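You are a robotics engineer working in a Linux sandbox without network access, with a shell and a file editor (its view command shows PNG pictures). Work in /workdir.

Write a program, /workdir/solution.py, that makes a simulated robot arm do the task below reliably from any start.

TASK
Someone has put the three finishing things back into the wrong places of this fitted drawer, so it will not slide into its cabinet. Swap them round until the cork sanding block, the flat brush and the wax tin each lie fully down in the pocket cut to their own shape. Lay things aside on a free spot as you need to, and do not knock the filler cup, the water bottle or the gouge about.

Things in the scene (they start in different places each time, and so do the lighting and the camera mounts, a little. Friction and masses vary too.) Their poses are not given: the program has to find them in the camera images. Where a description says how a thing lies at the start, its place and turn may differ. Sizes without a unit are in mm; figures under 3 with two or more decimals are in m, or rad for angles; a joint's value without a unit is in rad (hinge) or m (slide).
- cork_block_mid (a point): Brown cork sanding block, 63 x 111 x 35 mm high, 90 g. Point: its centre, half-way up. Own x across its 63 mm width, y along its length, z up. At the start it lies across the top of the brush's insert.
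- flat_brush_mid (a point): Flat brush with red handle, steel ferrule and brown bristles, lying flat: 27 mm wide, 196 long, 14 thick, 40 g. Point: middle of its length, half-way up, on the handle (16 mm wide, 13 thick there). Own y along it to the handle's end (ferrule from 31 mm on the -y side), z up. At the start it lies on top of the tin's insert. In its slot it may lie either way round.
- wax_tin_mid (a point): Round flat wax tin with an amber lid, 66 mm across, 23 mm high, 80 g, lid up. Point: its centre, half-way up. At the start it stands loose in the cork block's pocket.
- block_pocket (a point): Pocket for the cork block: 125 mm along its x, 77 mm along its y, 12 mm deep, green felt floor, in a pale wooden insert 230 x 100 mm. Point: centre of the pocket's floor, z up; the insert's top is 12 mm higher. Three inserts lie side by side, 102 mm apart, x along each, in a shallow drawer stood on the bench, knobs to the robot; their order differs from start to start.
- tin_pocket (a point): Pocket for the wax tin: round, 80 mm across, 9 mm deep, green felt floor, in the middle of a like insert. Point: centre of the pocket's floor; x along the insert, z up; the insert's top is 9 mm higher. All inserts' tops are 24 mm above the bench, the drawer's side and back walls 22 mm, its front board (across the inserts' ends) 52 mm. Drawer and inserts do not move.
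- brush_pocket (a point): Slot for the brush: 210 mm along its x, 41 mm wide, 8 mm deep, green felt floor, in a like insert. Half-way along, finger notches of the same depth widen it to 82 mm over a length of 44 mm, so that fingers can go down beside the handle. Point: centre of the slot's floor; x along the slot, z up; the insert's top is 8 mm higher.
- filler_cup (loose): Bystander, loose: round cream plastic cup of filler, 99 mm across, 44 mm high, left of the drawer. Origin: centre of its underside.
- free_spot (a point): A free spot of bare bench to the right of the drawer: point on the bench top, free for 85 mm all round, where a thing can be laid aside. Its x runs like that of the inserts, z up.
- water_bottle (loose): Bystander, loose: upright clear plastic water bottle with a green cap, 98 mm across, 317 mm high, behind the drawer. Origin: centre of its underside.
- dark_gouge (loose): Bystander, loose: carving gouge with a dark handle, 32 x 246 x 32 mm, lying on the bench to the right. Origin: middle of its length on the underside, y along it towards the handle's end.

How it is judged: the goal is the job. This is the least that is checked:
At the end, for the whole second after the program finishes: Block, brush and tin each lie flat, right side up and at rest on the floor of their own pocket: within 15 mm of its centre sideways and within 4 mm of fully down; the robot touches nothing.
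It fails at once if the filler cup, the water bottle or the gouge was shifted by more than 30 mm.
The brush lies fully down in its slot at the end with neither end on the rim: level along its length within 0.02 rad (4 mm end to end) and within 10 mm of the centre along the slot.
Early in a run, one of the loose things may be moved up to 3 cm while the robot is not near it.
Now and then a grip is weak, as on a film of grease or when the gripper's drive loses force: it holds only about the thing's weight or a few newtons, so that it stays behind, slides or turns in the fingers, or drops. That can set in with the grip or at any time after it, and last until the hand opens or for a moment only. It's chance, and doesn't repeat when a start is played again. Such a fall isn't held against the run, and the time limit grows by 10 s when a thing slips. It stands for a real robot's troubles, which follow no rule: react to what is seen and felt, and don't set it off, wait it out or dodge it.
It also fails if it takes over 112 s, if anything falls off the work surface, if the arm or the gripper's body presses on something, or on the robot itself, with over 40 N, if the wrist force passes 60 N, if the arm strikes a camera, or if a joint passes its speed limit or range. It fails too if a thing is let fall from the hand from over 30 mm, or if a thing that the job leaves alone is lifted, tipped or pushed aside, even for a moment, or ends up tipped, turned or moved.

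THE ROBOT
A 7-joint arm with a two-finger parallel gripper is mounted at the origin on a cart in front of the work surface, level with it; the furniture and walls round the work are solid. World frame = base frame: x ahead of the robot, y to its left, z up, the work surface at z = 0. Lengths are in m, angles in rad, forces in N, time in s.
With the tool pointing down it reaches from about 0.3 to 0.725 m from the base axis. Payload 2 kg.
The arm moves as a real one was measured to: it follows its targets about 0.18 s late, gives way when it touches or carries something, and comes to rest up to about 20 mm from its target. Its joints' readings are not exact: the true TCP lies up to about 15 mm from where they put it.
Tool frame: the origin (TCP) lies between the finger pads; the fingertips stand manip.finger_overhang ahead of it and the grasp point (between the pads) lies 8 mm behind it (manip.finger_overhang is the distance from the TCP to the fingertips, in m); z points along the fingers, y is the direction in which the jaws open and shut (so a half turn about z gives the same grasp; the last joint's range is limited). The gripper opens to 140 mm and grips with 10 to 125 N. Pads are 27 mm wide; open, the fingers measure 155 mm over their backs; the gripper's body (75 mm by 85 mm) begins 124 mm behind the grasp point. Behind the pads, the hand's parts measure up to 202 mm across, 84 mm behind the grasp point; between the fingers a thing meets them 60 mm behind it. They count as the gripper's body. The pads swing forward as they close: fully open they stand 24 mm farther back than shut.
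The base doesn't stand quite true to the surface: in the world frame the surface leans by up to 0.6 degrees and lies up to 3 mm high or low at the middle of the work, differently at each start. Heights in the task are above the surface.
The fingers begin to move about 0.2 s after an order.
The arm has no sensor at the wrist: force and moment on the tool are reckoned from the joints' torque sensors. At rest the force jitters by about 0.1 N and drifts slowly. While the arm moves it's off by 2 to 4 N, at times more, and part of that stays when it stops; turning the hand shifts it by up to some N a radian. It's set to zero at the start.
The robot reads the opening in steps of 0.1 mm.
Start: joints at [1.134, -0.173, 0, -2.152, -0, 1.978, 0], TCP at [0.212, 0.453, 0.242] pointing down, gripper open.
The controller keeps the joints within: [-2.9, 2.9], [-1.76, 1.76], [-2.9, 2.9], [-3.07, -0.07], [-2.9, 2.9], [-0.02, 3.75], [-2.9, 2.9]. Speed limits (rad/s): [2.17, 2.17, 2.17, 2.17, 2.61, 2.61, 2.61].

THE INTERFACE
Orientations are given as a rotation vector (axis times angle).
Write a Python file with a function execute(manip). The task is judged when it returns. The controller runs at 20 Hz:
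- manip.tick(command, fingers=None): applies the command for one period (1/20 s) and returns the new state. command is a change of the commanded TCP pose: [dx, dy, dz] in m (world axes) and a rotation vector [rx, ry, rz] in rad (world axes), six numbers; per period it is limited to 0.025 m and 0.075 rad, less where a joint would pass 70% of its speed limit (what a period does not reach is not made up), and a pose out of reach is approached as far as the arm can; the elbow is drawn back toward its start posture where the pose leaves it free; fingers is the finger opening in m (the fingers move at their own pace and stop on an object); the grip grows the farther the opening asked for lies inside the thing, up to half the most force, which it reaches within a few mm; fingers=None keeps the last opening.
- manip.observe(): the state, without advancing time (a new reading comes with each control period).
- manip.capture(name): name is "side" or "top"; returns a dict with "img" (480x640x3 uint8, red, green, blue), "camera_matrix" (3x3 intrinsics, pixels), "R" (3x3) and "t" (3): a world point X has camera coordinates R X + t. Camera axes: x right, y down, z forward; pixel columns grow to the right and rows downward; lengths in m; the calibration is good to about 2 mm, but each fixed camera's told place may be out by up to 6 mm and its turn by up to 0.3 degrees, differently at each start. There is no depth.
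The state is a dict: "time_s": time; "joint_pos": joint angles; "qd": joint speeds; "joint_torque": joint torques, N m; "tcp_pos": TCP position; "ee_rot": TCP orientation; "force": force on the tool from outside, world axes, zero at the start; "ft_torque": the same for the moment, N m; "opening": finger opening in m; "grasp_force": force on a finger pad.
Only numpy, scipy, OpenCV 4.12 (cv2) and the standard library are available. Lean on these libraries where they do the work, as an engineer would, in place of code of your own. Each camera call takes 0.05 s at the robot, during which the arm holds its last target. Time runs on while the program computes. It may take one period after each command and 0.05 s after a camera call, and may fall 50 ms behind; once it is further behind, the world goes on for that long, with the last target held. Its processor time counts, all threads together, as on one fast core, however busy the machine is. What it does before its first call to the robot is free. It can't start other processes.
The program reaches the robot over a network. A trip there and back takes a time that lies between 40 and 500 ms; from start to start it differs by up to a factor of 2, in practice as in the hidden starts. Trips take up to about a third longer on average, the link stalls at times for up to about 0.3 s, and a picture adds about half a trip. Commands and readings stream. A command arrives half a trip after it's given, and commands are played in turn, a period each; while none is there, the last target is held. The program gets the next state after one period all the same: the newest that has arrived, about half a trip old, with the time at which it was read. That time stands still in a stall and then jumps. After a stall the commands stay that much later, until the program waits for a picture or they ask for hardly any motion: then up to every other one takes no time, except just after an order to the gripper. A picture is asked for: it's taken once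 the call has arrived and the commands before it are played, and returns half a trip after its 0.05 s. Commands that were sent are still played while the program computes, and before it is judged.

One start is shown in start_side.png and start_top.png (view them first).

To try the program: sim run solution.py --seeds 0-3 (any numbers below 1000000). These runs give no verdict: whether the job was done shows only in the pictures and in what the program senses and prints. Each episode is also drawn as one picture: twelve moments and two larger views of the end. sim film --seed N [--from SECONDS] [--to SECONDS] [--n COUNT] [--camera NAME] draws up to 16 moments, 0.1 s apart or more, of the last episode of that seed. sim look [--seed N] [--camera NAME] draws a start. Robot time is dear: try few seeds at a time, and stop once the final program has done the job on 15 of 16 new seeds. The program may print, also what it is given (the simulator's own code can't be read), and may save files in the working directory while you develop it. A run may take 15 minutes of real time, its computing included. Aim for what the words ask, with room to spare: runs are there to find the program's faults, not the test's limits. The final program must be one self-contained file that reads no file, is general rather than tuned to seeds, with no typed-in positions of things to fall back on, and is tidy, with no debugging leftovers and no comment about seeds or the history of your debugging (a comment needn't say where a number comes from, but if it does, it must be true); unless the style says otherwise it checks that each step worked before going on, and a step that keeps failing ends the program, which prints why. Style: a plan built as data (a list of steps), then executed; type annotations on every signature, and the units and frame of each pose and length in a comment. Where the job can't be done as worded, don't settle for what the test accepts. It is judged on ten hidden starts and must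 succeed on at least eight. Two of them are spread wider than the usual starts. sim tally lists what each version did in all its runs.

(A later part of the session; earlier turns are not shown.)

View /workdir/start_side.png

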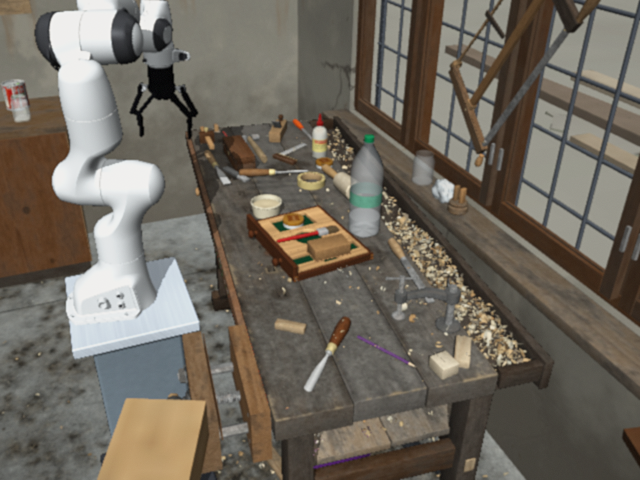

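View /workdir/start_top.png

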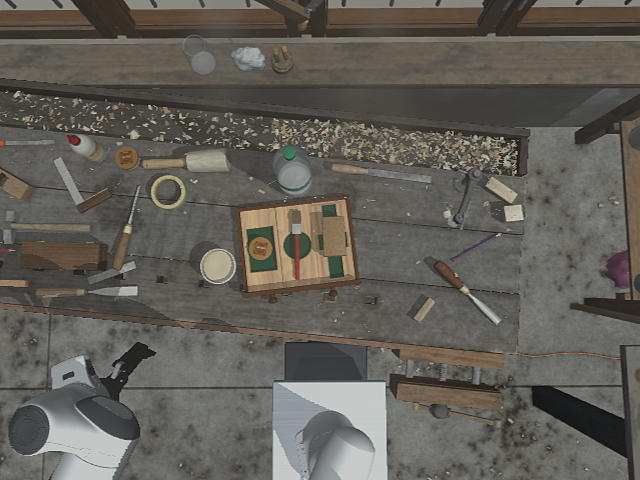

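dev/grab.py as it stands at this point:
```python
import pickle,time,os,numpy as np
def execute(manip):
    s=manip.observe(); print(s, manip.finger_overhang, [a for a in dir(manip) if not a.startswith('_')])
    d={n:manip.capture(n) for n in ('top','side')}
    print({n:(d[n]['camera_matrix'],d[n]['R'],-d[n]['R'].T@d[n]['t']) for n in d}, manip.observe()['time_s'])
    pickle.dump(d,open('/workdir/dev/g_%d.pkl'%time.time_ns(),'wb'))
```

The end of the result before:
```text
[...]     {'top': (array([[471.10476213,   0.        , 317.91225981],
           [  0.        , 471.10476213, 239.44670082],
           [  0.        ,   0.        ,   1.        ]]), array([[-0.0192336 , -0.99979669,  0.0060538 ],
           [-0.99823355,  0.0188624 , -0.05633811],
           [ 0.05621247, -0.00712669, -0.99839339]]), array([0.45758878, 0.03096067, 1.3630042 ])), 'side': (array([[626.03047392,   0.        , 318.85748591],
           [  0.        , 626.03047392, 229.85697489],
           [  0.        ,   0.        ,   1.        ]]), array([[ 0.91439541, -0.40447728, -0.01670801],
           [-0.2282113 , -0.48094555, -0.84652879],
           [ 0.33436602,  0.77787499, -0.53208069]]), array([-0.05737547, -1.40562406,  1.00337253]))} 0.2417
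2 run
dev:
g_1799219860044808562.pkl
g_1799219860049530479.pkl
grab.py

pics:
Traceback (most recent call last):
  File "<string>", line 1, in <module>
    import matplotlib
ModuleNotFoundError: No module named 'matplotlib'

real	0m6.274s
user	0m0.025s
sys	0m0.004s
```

```bash
cd /workdir; rm dev/g_*; cat > dev/grab.py <<'E'
import pickle,time,os,numpy as np
def execute(manip):
    d={n:manip.capture(n) for n in ('top','side')}
    pickle.dump(d,open('/workdir/dev/g_%d.pkl'%time.time_ns(),'wb'))
E
for s in $(seq 0 15); do sim run dev/grab.py --seeds $s >/dev/null; mv dev/g_*.pkl dev/s$s.pkl; done
cat > dev/view.py <<'E'
import pickle,cv2,numpy as np,sys
def ortho(c,z,x0=0.25,x1=0.85,y0=-0.4,y1=0.4,res=0.001):
    X,Y=np.meshgrid(np.arange(x1,x0,-res),np.arange(y1,y0,-res),indexing='ij')
    P=np.stack([X,Y,np.full_like(X,z)],-1)@c['R'].T+c['t'];P=P@c['camera_matrix'].T
    return cv2.remap(c['img'],(P[...,0]/P[...,2]).astype('f4'),(P[...,1]/P[...,2]).astype('f4'),cv2.INTER_CUBIC)
if __name__=='__main__':
  ims=[ortho(pickle.load(open(f'dev/s{s}.pkl','rb'))['top'],0.024,res=0.0018) for s in range(16)]
  cv2.imwrite('dev/a.png',np.vstack([np.hstack(ims[i:i+4]) for i in range(0,16,4)])[...,::-1])
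  d=pickle.load(open('dev/s0.pkl','rb'))
  cv2.imwrite('dev/b.png',np.hstack([cv2.resize(d['top']['img'][150:330,200:400],None,fx=4.5,fy=4.5,interpolation=cv2.INTER_CUBIC),cv2.resize(d['side']['img'][130:310,220:420],None,fx=4.5,fy=4.5,interpolation=cv2.INTER_CUBIC)])[...,::-1])
E
python3 dev/view.py; ls pics
```

View /workdir/dev/a.png

View /workdir/dev/b.png

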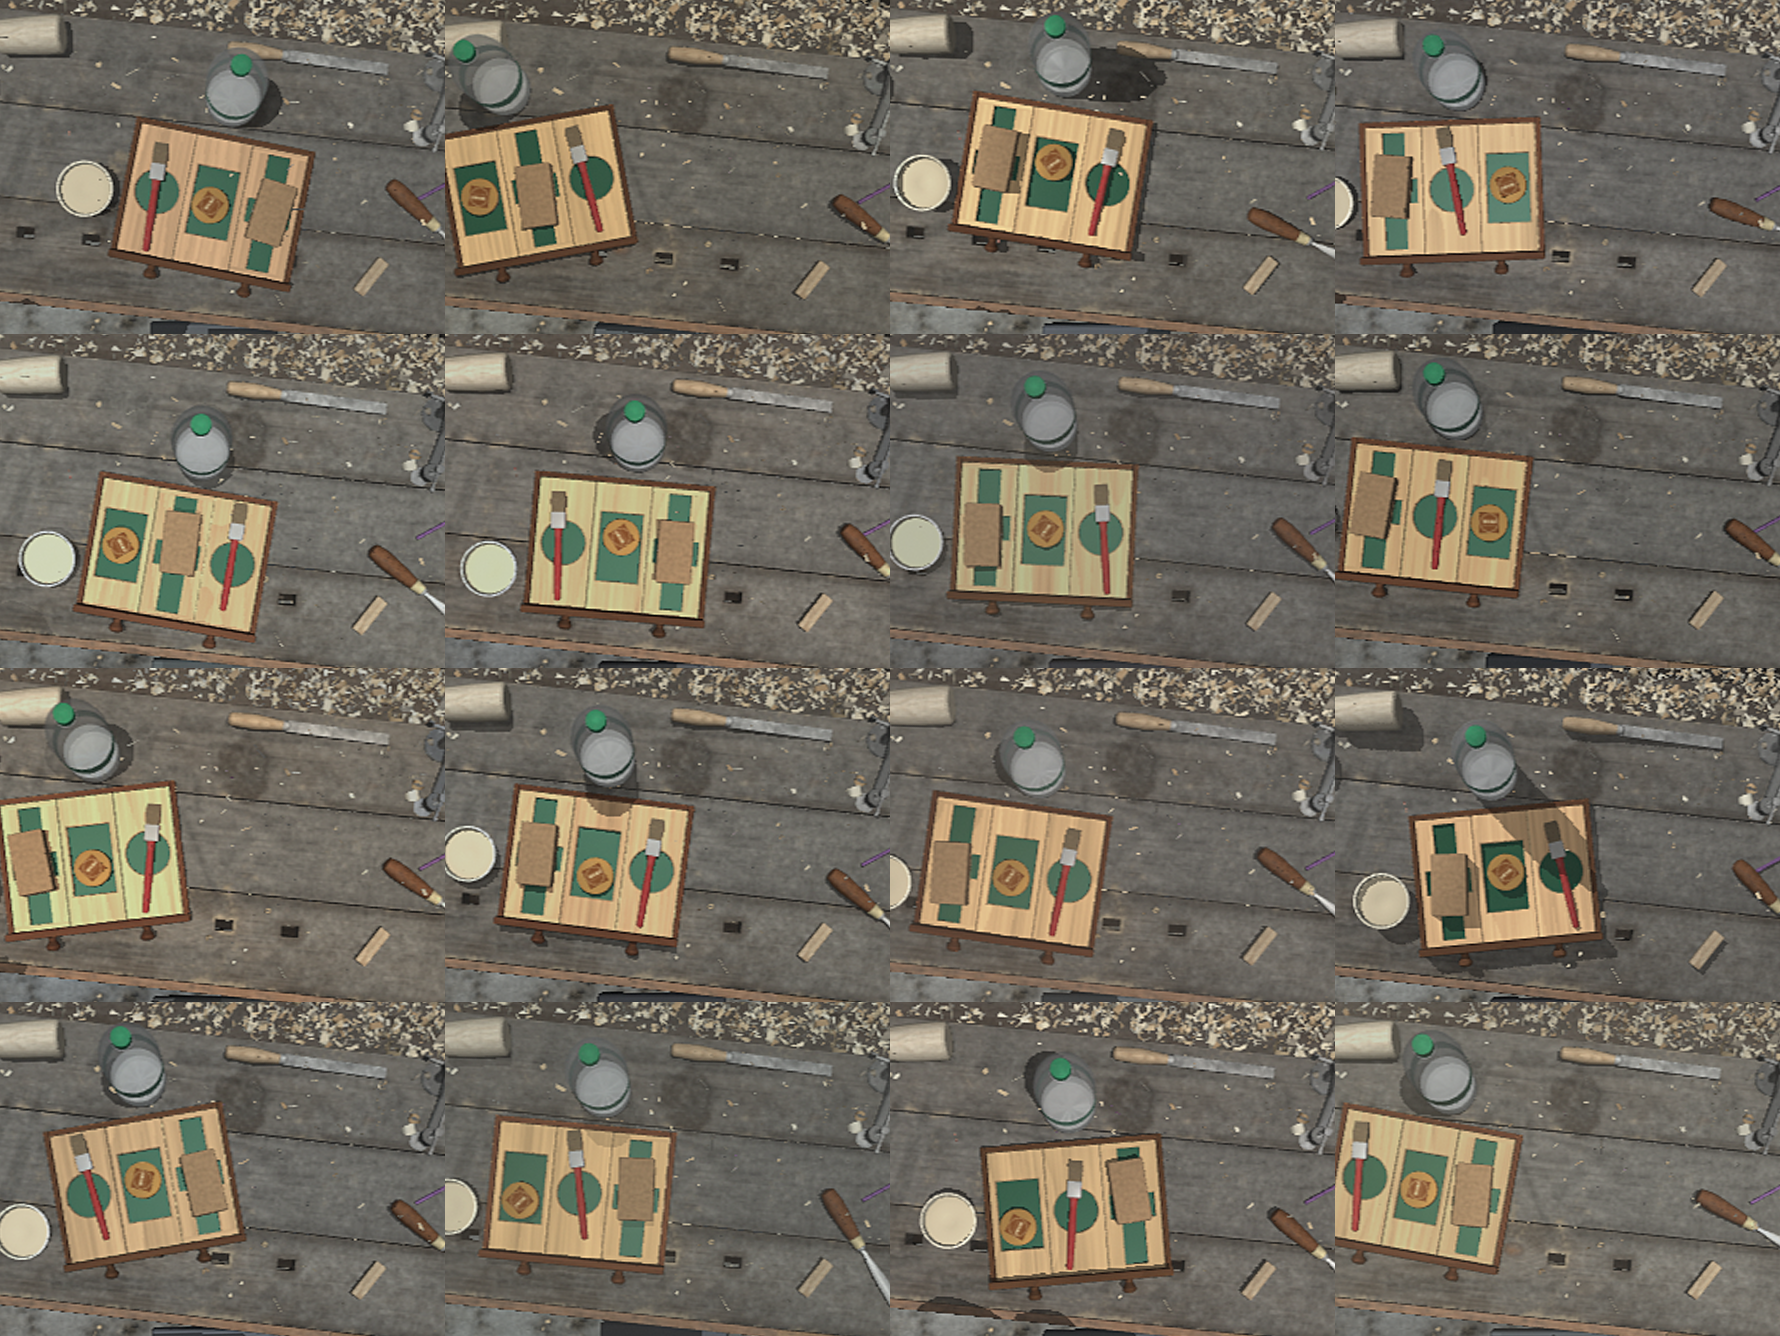

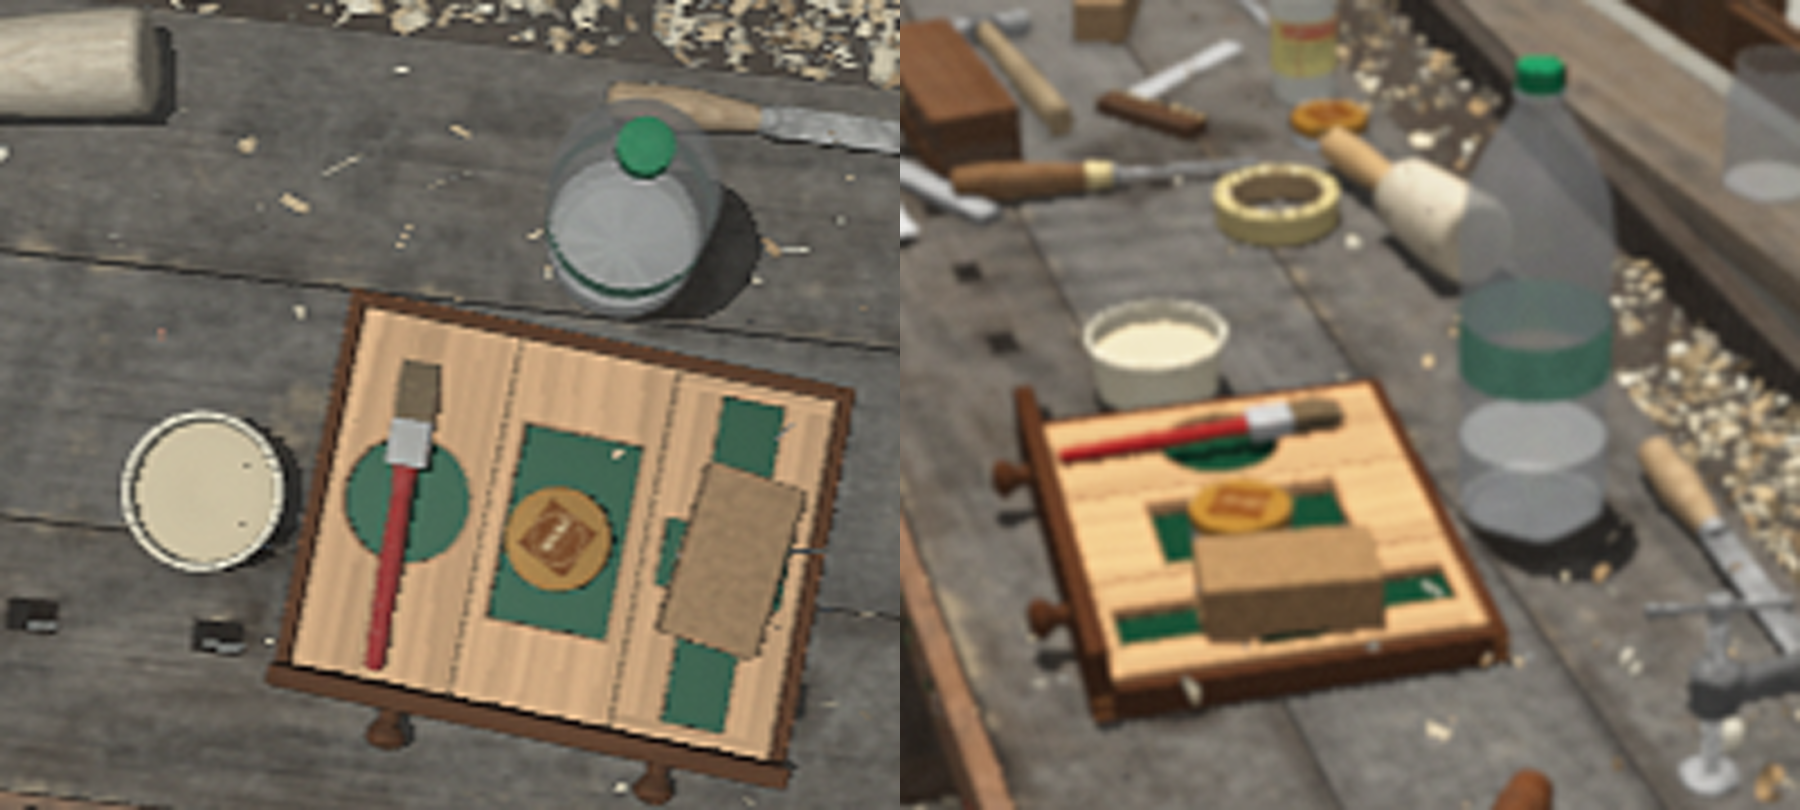

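```bash
cd /workdir; cat > dev/e1.py <<'E'
import pickle,time,numpy as np
from scipy.spatial.transform import Rotation as Ro
def execute(m):
    s=m.observe(); P=s['tcp_pos'].copy(); R=Ro.from_rotvec(s['ee_rot']); log=[]; pics=[]
    def tk(p,r,f=None):
        nonlocal P,R,s
        s=m.tick(np.r_[p-P,(r*R.inv()).as_rotvec()],f); P=p.copy();R=r; log.append((P.copy(),R.as_rotvec(),s))
    def go(p,yaw,T,tilt=0,f=None,hold=1.0):
        p=np.array(p);r=Ro.from_euler('z',yaw)*Ro.from_euler('y',-tilt)*Ro.from_euler('x',np.pi);p0=P.copy();r0=R;d=(r*r0.inv()).as_rotvec();n=int(T*20)
        for i in range(1,n+1):
            u=i/n;u=u*u*(3-2*u);tk(p0+u*(p-p0),Ro.from_rotvec(u*d)*r0,f)
        for i in range(int(hold*20)):tk(P,R,f)
        print(round(s['time_s'],2),p,((s['tcp_pos']-P)*1e3).round(1),(Ro.from_rotvec(s['ee_rot'])*R.inv()).as_rotvec().round(4),s['force'].round(1),s['opening'])
    def snap(): pics.append(({n:m.capture(n) for n in('top','side')},m.observe()))
    snap()
    go([.45,.03,.12],-.2,2.5,hold=1.5);snap()
    go([.47,.03,.08],-.2,1,f=0.0,hold=1.5);snap()
    go([.47,.03,.08],-.2,1.,tilt=.45,f=0.0);snap()
    go([.49,.13,.08],-.2,1.,f=0.09);snap()
    go([.49,.13,.08],-.2+1.57,2.,f=0.14);snap()
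    go([.45,-.2,.08],-.2,2.5,f=0.07);snap()
    for d in (.002,.004,.006,.004,.002,0): go([.45+d,-.2+d,.08+d],-.2,.2,hold=.8)
    for f in (0.0,0.07):
        go([.45,-.2,.05],-.2,1,f=f)
        while s['force'][2]<12 and P[2]>-.04: tk(P-[0,0,.0007],R)
        go(P,-.2,.1);print(s['tcp_pos']);snap()
    go([.45,-.2,.05],-.2,1)
    pickle.dump((log,pics),open('/workdir/dev/e1.pkl','wb'))
E
sim run dev/e1.py --seeds 0
cat > dev/v1.py <<'E'
import pickle,cv2,numpy as np
log,pics=pickle.load(open('dev/e1.pkl','rb'))
rows=[]
for d,s in pics[1:]:
    r=[]
    for n in('top','side'):
        c=d[n];p=c['camera_matrix']@(c['R']@s['tcp_pos']+c['t']);p=p[:2]/p[2]
        im=cv2.resize(cv2.getRectSubPix(c['img'],(150,150),tuple(map(float,p.round()+.5))),None,fx=3,fy=3,interpolation=cv2.INTER_CUBIC);cv2.circle(im,(225,225),2,(255,0,255),-1);r.append(im)
    rows.append(np.hstack(r))
cv2.imwrite('dev/a.png',np.vstack([np.hstack(rows[i:i+2]) for i in range(0,8,2)])[...,::-1])
np.set_printoptions(suppress=True,linewidth=200,precision=1)
for P,R,s in log[:110:2]+log[-190::3]: print(round(s['time_s'],2),P*1e3,s['tcp_pos']*1e3,s['force'],round(s['opening']*1e3,1))
E
python3 dev/v1.py
```

View /workdir/dev/a.png

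```text
seed 0: ran (42.8 s)
  peaks (forces smoothed over 0.04 s; joint_speed as a share of its limit): {'wrist_N': 18.45, 'joint_speed': 0.45}
  printed:
    4.24 [0.45 0.03 0.12] [-7.2 -2.7 -0.2] [-0.0152  0.0099  0.0028] [ 5.1 -5.4 -0.8] 0.139971
    7.03 [0.47 0.03 0.08] [-7.1 -2.6 -0.4] [-0.018   0.0103 -0.0068] [ 4.6 -5.8 -1.2] 0.0
    9.3 [0.47 0.03 0.08] [-2.3  0.6 -6.8] [-0.0026  0.0259  0.0018] [ 4.2 -5.7  2.8] 0.0
    11.63 [0.49 0.13 0.08] [ 1.1 -2.7 -3.3] [-0.0137 -0.0181 -0.0074] [ 4.  -5.4 -0.1] 0.090021
    14.92 [0.49 0.13 0.08] [ 1.  -2.4 -3. ] [-0.0077 -0.0153 -0.0082] [-2.8  0.9 -0.1] 0.139971
    18.7 [ 0.45 -0.2   0.08] [-3.8  0.5 -1. ] [-0.0096 -0.0017  0.0154] [ 4.5 -5.2 -0.9] 0.070041
    20.03 [ 0.452 -0.198  0.082] [-2.6 -0.1 -1.3] [-0.0114 -0.0054  0.0148] [ 4.8 -5.2 -0.8] 0.070041
    21.03 [ 0.454 -0.196  0.084] [-1.6 -0.6 -1.7] [-0.0131 -0.0089  0.0148] [ 5.4 -5.4 -0.9] 0.070041
    22.03 [ 0.456 -0.194  0.086] [-0.9 -0.9 -2.1] [-0.0141 -0.0113  0.0147] [ 5.5 -4.7 -0.9] 0.070041
    23.02 [ 0.454 -0.196  0.084] [-0.2 -0.9 -1. ] [-0.0135 -0.0095  0.0101] [ 5.8 -4.6 -0.9] 0.070041
    24.03 [ 0.452 -0.198  0.082] [ 0.1 -0.8 -0.5] [-0.0125 -0.0065  0.0053] [ 5.5 -5.6 -1.3] 0.070041
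    25.03 [ 0.45 -0.2   0.08] [ 0.5 -0.6 -0. ] [-0.0113 -0.0037  0.0006] [ 4.9 -4.8 -0.9] 0.070041
    26.92 [ 0.45 -0.2   0.05] [-3.7  0.9  1. ] [-0.0035  0.0168  0.0011] [ 3.9 -6.6 -0.3] 0.0
    31.82 [ 0.45   -0.2    -0.0032] [-3.3  0.8 21.3] [-0.0041  0.0148  0.0016] [-0.7 -2.9 17. ] 0.0
    [ 0.4466803  -0.19922857  0.01806601]
    34.3 [ 0.45 -0.2   0.05] [ 3.5 -0.4 -5. ] [-0.0104 -0.0083 -0.    ] [ 4.6 -5.  -0.4] 0.070041
    39.15 [ 0.45   -0.2    -0.0025] [-2.6  2.3 16.5] [-0.0011  0.0134  0.0003] [ 0.2 -4.2 14. ] 0.070041
    [ 0.4474103  -0.19774735  0.01397141]
    41.43 [ 0.45 -0.2   0.05] [ 3.5 -0.4 -5.1] [-0.0104 -0.0082 -0.0001] [ 4.4 -4.   0.5] 0.070041
seed 0 drawn, picture: /workdir/pics/film_19_0.png
1 run
0.27 [211.6 452.1 240.2] [211.3 452.6 240.4] [-0.  -0.1  0. ] 140.0
0.39 [213.8 448.2 239.1] [211.3 452.6 240.3] [ 0. -0. -0.] 140.0
0.49 [218.  440.8 237. ] [211.3 452.6 240.3] [-0.1  0.1  0.1] 140.0
0.58 [224.  430.1 233.9] [211.6 451.9 239.8] [-0.7  0.5 -0. ] 140.0
0.69 [231.7 416.5 230.1] [214.  448.2 237.3] [-0.9  0.9  0.2] 140.0
0.79 [240.9 400.2 225.4] [218.8 440.5 233.4] [-0.4  2.  -0.4] 140.0
0.89 [251.3 381.8 220.2] [225.9 429.1 229.2] [ 0.1  1.  -0.5] 140.0
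0.99 [262.9 361.3 214.4] [234.9 415.  224.9] [ 1.5  1.3 -0.7] 140.0
1.09 [275.3 339.3 208.1] [245.3 397.9 220.4] [ 0.8  0.4 -0.4] 140.0
1.19 [288.5 315.9 201.4] [257.  378.3 215.4] [ 1.3  0.9 -0.5] 140.0
1.29 [302.3 291.6 194.5] [269.5 356.6 209.7] [ 0.8 -0.9  0.7] 140.0
1.39 [316.4 266.6 187.4] [282.6 333.2 203.5] [ 1.5  0.7 -1.7] 140.0
1.49 [330.7 241.3 180.2] [296.2 308.7 196.9] [ 2.5 -0.2 -0.9] 140.0
1.59 [344.9 216.  173. ] [310.1 283.4 189.9] [ 2.1  0.1 -0.4] 140.0
1.68 [359.1 191.  165.9] [322.9 259.8 183.4] [ 2.8 -0.2 -1.3] 140.0
1.79 [372.8 166.7 158.9] [337.9 231.8 175.6] [ 3.6 -0.9 -1.7] 140.0
1.88 [386.  143.3 152.3] [350.3 208.5 169.2] [ 4.5 -1.5 -2. ] 140.0
1.99 [398.4 121.3 146. ] [364.  181.4 162.6] [ 5.  -1.4 -1.8] 140.0
2.09 [410.  100.8 140.2] [375.7 157.5 157.5] [ 3.6 -2.5 -2.2] 140.0
2.18 [420.4  82.4 134.9] [386.2 136.9 152.9] [ 4.  -2.6 -1.7] 140.0
2.29 [429.6  66.1 130.3] [397.9 114.3 146.8] [ 3.  -2.6 -0.5] 140.0
2.39 [437.3  52.5 126.4] [407.   94.9 139.9] [ 3.6 -4.4 -2.4] 140.0
2.48 [443.3  41.8 123.4] [414.5  78.4 134.2] [ 4.3 -5.1 -2.1] 140.0
2.59 [447.5  34.4 121.2] [423.1  61.2 128.9] [ 5.2 -5.  -1.2] 140.0
2.69 [449.7  30.5 120.1] [430.3  47.9 125.3] [ 4.9 -5.7 -1.3] 140.0
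2.79 [450.  30. 120.] [436.   37.5 122.6] [ 4.9 -5.4 -1.2] 140.0
2.89 [450.  30. 120.] [439.9  30.3 120.5] [ 5.  -6.4 -1. ] 140.0
2.99 [450.  30. 120.] [441.9  26.6 119.3] [ 5.3 -5.7 -1.1] 140.0
3.09 [450.  30. 120.] [442.6  25.7 118.8] [ 5.8 -5.3 -1.3] 140.0
3.19 [450.  30. 120.] [442.7  26.3 119. ] [ 5.8 -5.6 -1.3] 140.0
3.28 [450.  30. 120.] [442.8  27.  119.2] [ 5.6 -5.4 -0.9] 140.0
3.39 [450.  30. 120.] [442.8  27.3 119.5] [ 5.6 -5.6 -0.9] 140.0
3.49 [450.  30. 120.] [442.9  27.4 119.7] [ 5.2 -5.4 -0.8] 140.0
3.59 [450.  30. 120.] [442.9  27.3 119.8] [ 5.2 -5.3 -0.9] 140.0
3.69 [450.  30. 120.] [442.9  27.2 119.8] [ 5.3 -5.5 -1.1] 140.0
3.79 [450.  30. 120.] [442.9  27.2 119.8] [ 5.3 -5.5 -1. ] 140.0
3.89 [450.  30. 120.] [442.8  27.2 119.8] [ 5.2 -5.5 -1.2] 140.0
3.99 [450.  30. 120.] [442.8  27.3 119.8] [ 5.2 -5.3 -1. ] 140.0
4.09 [450.  30. 120.] [442.8  27.3 119.8] [ 5.1 -5.3 -1. ] 140.0
4.19 [450.  30. 120.] [442.8  27.3 119.8] [ 5.  -5.4 -1. ] 140.0
4.58 [450.1  30.  119.7] [442.7  27.2 119.8] [ 5.2 -5.5 -1.2] 140.0
4.67 [451.2  30.  117.6] [442.7  27.2 119.8] [ 5.1 -5.4 -1.2] 140.0
4.78 [453.1  30.  113.7] [442.8  27.3 119.6] [ 5.  -5.7 -1. ] 140.0
4.88 [455.6  30.  108.7] [443.5  27.5 118.9] [ 4.9 -5.7 -1.2] 117.7
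4.97 [458.5  30.  103. ] [444.9  27.7 116.6] [ 4.6 -5.6 -1.5] 92.7
5.08 [461.5  30.   97. ] [446.7  27.8 112.6] [ 4.8 -6.1 -0.8] 67.7
5.17 [464.4  30.   91.3] [448.7  27.9 107.3] [ 3.8 -6.4 -0.4] 42.6
5.28 [466.9  30.   86.2] [451.2  27.9 101.4] [ 4.  -6.5 -0.3] 17.6
5.37 [468.8  30.   82.4] [453.7  27.8  95.9] [ 4.2 -5.7 -0.5] 0.3
5.47 [469.9  30.   80.3] [456.6  27.7  89.7] [ 4.3 -6.1 -0.5] 0.0
5.58 [470.  30.  80.] [458.9  27.6  84.8] [ 4.6 -6.1 -1. ] 0.0
5.67 [470.  30.  80.] [460.5  27.5  81.5] [ 4.7 -6.2 -0.8] 0.0
5.78 [470.  30.  80.] [461.5  27.4  79.3] [ 4.6 -6.2 -0.9] 0.0
5.88 [470.  30.  80.] [462.1  27.4  79. ] [ 4.7 -6.1 -1. ] 0.0
5.97 [470.  30.  80.] [462.5  27.4  79.3] [ 4.5 -6.2 -0.7] 0.0
31.32 [ 450.  -200.    -3.2] [ 446.7 -199.2   18.1] [-0.8 -2.9 16.8] 0.0
31.48 [ 450.  -200.    -3.2] [ 446.7 -199.2   18.1] [-0.7 -2.9 16.9] 0.0
31.63 [ 450.  -200.    -3.2] [ 446.7 -199.2   18.1] [-0.7 -3.  16.8] 0.0
31.78 [ 450.  -200.    -3.2] [ 446.7 -199.2   18.1] [-0.8 -2.9 16.8] 0.0
31.82 [ 450.  -200.    -3.2] [ 446.7 -199.2   18.1] [-0.7 -2.9 17. ] 0.0
32.45 [ 450. -200.    0.] [ 446.7 -199.2   18.1] [-0.7 -3.  16.8] 0.0
32.6 [ 450.  -200.     8.3] [ 447.4 -199.4   18.2] [ 2.7 -3.7  9.7] 7.8
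32.75 [ 450.  -200.    19.4] [ 450.  -195.3   17.2] [ 5.1 -4.1  1.4] 45.3
32.9 [ 450.  -200.    31.3] [ 448.5 -195.8   15.3] [ 3.5 -5.5  0.9] 69.9
33.05 [ 450.  -200.    41.7] [ 449.3 -198.2   17.6] [ 3.2 -5.2  0.4] 70.0
33.2 [ 450.  -200.    48.5] [ 452.3 -199.8   25.7] [ 4.  -5.3  0.6] 70.0
33.35 [ 450. -200.   50.] [ 453.4 -200.3   36.2] [ 5.4 -5.2  0.3] 70.0
33.5 [ 450. -200.   50.] [ 453.7 -200.4   43.4] [ 4.7 -4.6  0.5] 70.0
33.65 [ 450. -200.   50.] [ 453.8 -200.5   45. ] [ 4.7 -4.8 -0.4] 70.0
33.79 [ 450. -200.   50.] [ 453.6 -200.4   45. ] [ 4.5 -4.9 -0.3] 70.0
33.95 [ 450. -200.   50.] [ 453.5 -200.4   45. ] [ 4.5 -4.9 -0.3] 70.0
34.1 [ 450. -200.   50.] [ 453.5 -200.4   45. ] [ 4.6 -4.9 -0.5] 70.0
34.25 [ 450. -200.   50.] [ 453.5 -200.4   45. ] [ 4.5 -5.  -0.2] 70.0
34.4 [ 450.  -200.    48.6] [ 453.5 -200.4   45. ] [ 4.7 -4.9 -0.4] 70.0
34.55 [ 450.  -200.    46.5] [ 453.5 -200.4   45. ] [ 4.6 -5.  -0.3] 70.0
34.7 [ 450.  -200.    44.4] [ 453.5 -200.4   45. ] [ 4.6 -4.9 -0.3] 70.0
34.85 [ 450.  -200.    42.3] [ 453.5 -200.4   44.9] [ 4.7 -4.9 -0.4] 70.0
35.0 [ 450.  -200.    40.2] [ 452.9 -200.1   44.3] [ 4.7 -4.8 -0.5] 70.0
35.15 [ 450.  -200.    38.1] [ 451.8 -199.7   42.8] [ 4.9 -4.9 -0.9] 70.0
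35.3 [ 450. -200.   36.] [ 450.7 -199.2   40.7] [ 4.3 -5.1 -0.5] 70.0
35.45 [ 450.  -200.    33.9] [ 449.6 -198.7   38.7] [ 4.5 -5.4 -0.7] 70.0
35.6 [ 450.  -200.    31.8] [ 448.6 -198.2   36.8] [ 4.3 -5.9 -0.6] 70.0
35.75 [ 450.  -200.    29.7] [ 447.5 -197.8   34.9] [ 4.3 -5.9 -0.7] 70.0
35.9 [ 450.  -200.    27.6] [ 446.7 -197.5   33.1] [ 3.7 -6.1 -0. ] 70.0
36.05 [ 450.  -200.    25.5] [ 446.7 -197.5   31.1] [ 4.1 -6.2  0.4] 70.0
36.2 [ 450.  -200.    23.4] [ 446.9 -197.5   29. ] [ 4.4 -6.   0.6] 70.0
36.34 [ 450.  -200.    21.3] [ 447.  -197.6   27. ] [ 4.3 -5.7  0. ] 70.0
36.5 [ 450.  -200.    19.2] [ 447.2 -197.6   24.8] [ 4.1 -5.4 -0.1] 70.0
36.64 [ 450.  -200.    17.1] [ 447.3 -197.7   22.9] [ 3.9 -5.5 -0.1] 70.0
36.8 [ 450. -200.   15.] [ 447.4 -197.7   20.7] [ 3.8 -5.5  0.2] 70.0
36.95 [ 450.  -200.    12.9] [ 447.4 -197.7   18.6] [ 4.5 -5.1  0.5] 70.0
37.1 [ 450.  -200.    10.8] [ 447.4 -197.7   16.5] [ 4.4 -5.5  0.3] 70.0
37.25 [ 450.  -200.     8.7] [ 447.4 -197.7   14.4] [ 4.4 -6.   0.6] 70.0
37.4 [ 450.  -200.     6.6] [ 447.5 -197.8   14.2] [ 2.6 -5.   5.6] 70.0
37.55 [ 450.  -200.     4.5] [ 447.4 -197.7   14.2] [ 2.9 -5.3  6.2] 70.0
37.7 [ 450.  -200.     2.4] [ 447.4 -197.8   14.1] [ 2.2 -5.2  7.5] 70.0
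37.85 [ 450.  -200.     0.3] [ 447.4 -197.7   14.1] [ 1.7 -5.   9.6] 70.0
38.0 [ 450.  -200.    -1.8] [ 447.4 -197.7   14. ] [ 1.1 -4.7 11.5] 70.0
38.15 [ 450.  -200.    -2.5] [ 447.4 -197.8   14. ] [ 0.4 -4.5 13.4] 70.0
38.3 [ 450.  -200.    -2.5] [ 447.4 -197.7   14. ] [ 0.4 -4.3 14. ] 70.0
38.45 [ 450.  -200.    -2.5] [ 447.4 -197.8   14. ] [ 0.2 -4.3 14.1] 70.0
38.6 [ 450.  -200.    -2.5] [ 447.4 -197.8   14. ] [ 0.2 -4.2 14.2] 70.0
38.75 [ 450.  -200.    -2.5] [ 447.4 -197.8   14. ] [ 0.3 -4.3 14. ] 70.0
38.9 [ 450.  -200.    -2.5] [ 447.4 -197.8   14. ] [ 0.3 -4.4 14.2] 70.0
39.04 [ 450.  -200.    -2.5] [ 447.4 -197.7   14. ] [ 0.3 -4.2 14. ] 70.0
39.48 [ 450.  -200.    -2.1] [ 447.4 -197.7   14. ] [ 0.3 -4.2 14.2] 70.0
39.62 [ 450. -200.    3.] [ 447.4 -197.8   14. ] [ 0.3 -4.3 14.1] 70.0
39.78 [ 450.  -200.    12.3] [ 447.5 -197.8   14. ] [ 0.6 -4.4 11.9] 70.0
39.93 [ 450.  -200.    23.8] [ 447.6 -197.8   14.2] [ 1.6 -4.5  6.5] 70.0
40.08 [ 450.  -200.    35.2] [ 447.9 -197.9   14.7] [ 4.3 -6.3 -0.3] 70.0
40.23 [ 450.  -200.    44.5] [ 450.5 -199.1   19.2] [ 4.5 -6.4 -0.5] 70.0
40.38 [ 450.  -200.    49.6] [ 452.9 -200.1   29.5] [ 5.  -5.6 -0.1] 70.0
40.53 [ 450. -200.   50.] [ 453.5 -200.4   39.4] [ 4.6 -5.   0.8] 70.0
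40.68 [ 450. -200.   50.] [ 453.7 -200.5   44.5] [ 4.8 -4.5  1.1] 70.0
40.83 [ 450. -200.   50.] [ 453.6 -200.5   45. ] [ 4.5 -4.   0.4] 70.0
40.98 [ 450. -200.   50.] [ 453.5 -200.4   45. ] [ 4.3 -4.1  0.4] 70.0
41.13 [ 450. -200.   50.] [ 453.5 -200.4   44.9] [ 4.4 -4.   0.6] 70.0
41.28 [ 450. -200.   50.] [ 453.5 -200.4   44.9] [ 4.4 -4.1  0.5] 70.0
41.43 [ 450. -200.   50.] [ 453.5 -200.4   44.9] [ 4.4 -4.   0.5] 70.0
```

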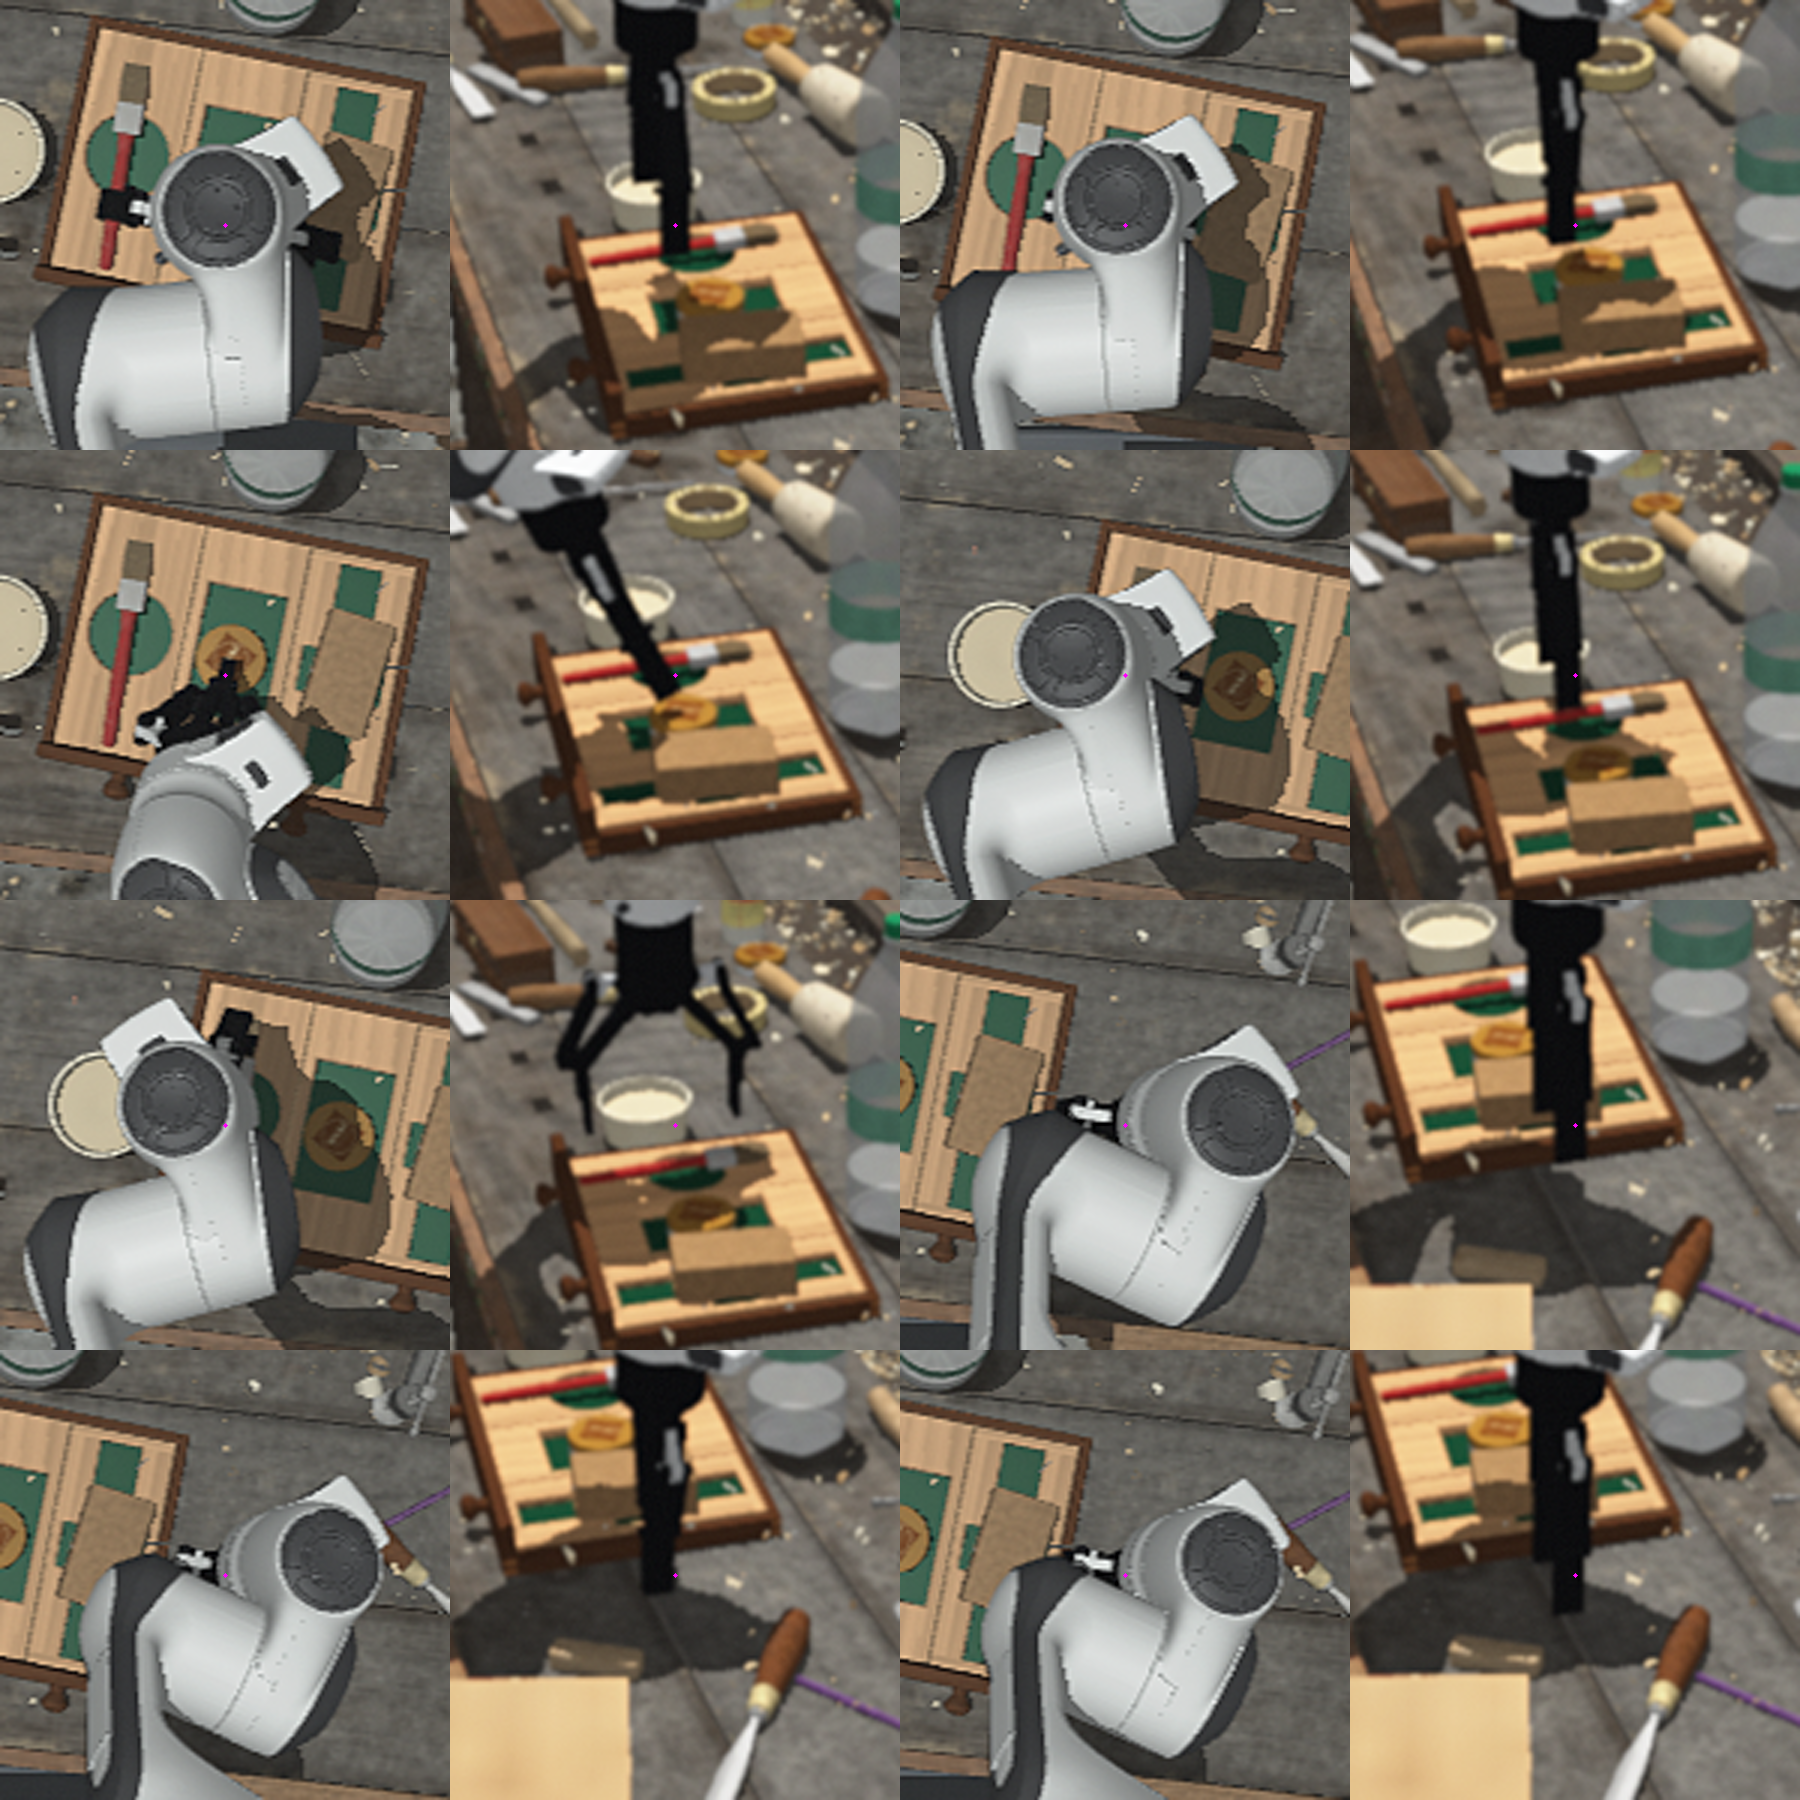

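```bash
cd /workdir; cat > dev/v2.py <<'E'
import pickle,cv2,numpy as np
C={1:(.54,.24),3:(.51,.19),6:(.49,.12),8:(.51,.23),11:(.48,.09),14:(.48,.06)}
rows=[]
for s,p in C.items():
    d=pickle.load(open(f'dev/s{s}.pkl','rb'));r=[]
    for n,h in(('top',100),('side',70)):
        c=d[n];q=c['camera_matrix']@(c['R']@np.r_[p,.024]+c['t']);u,v=(q[:2]/q[2]).astype(int)
        r.append(cv2.resize(c['img'][v-h//2:v+h//2,u-65:u+65],None,fx=5,fy=5,interpolation=cv2.INTER_CUBIC))
    rows.append(np.vstack(r))
cv2.imwrite('dev/a.png',np.vstack([np.hstack(rows[:3]),np.hstack(rows[3:])])[...,::-1])
E
python3 dev/v2.py
```

View /workdir/dev/a.png

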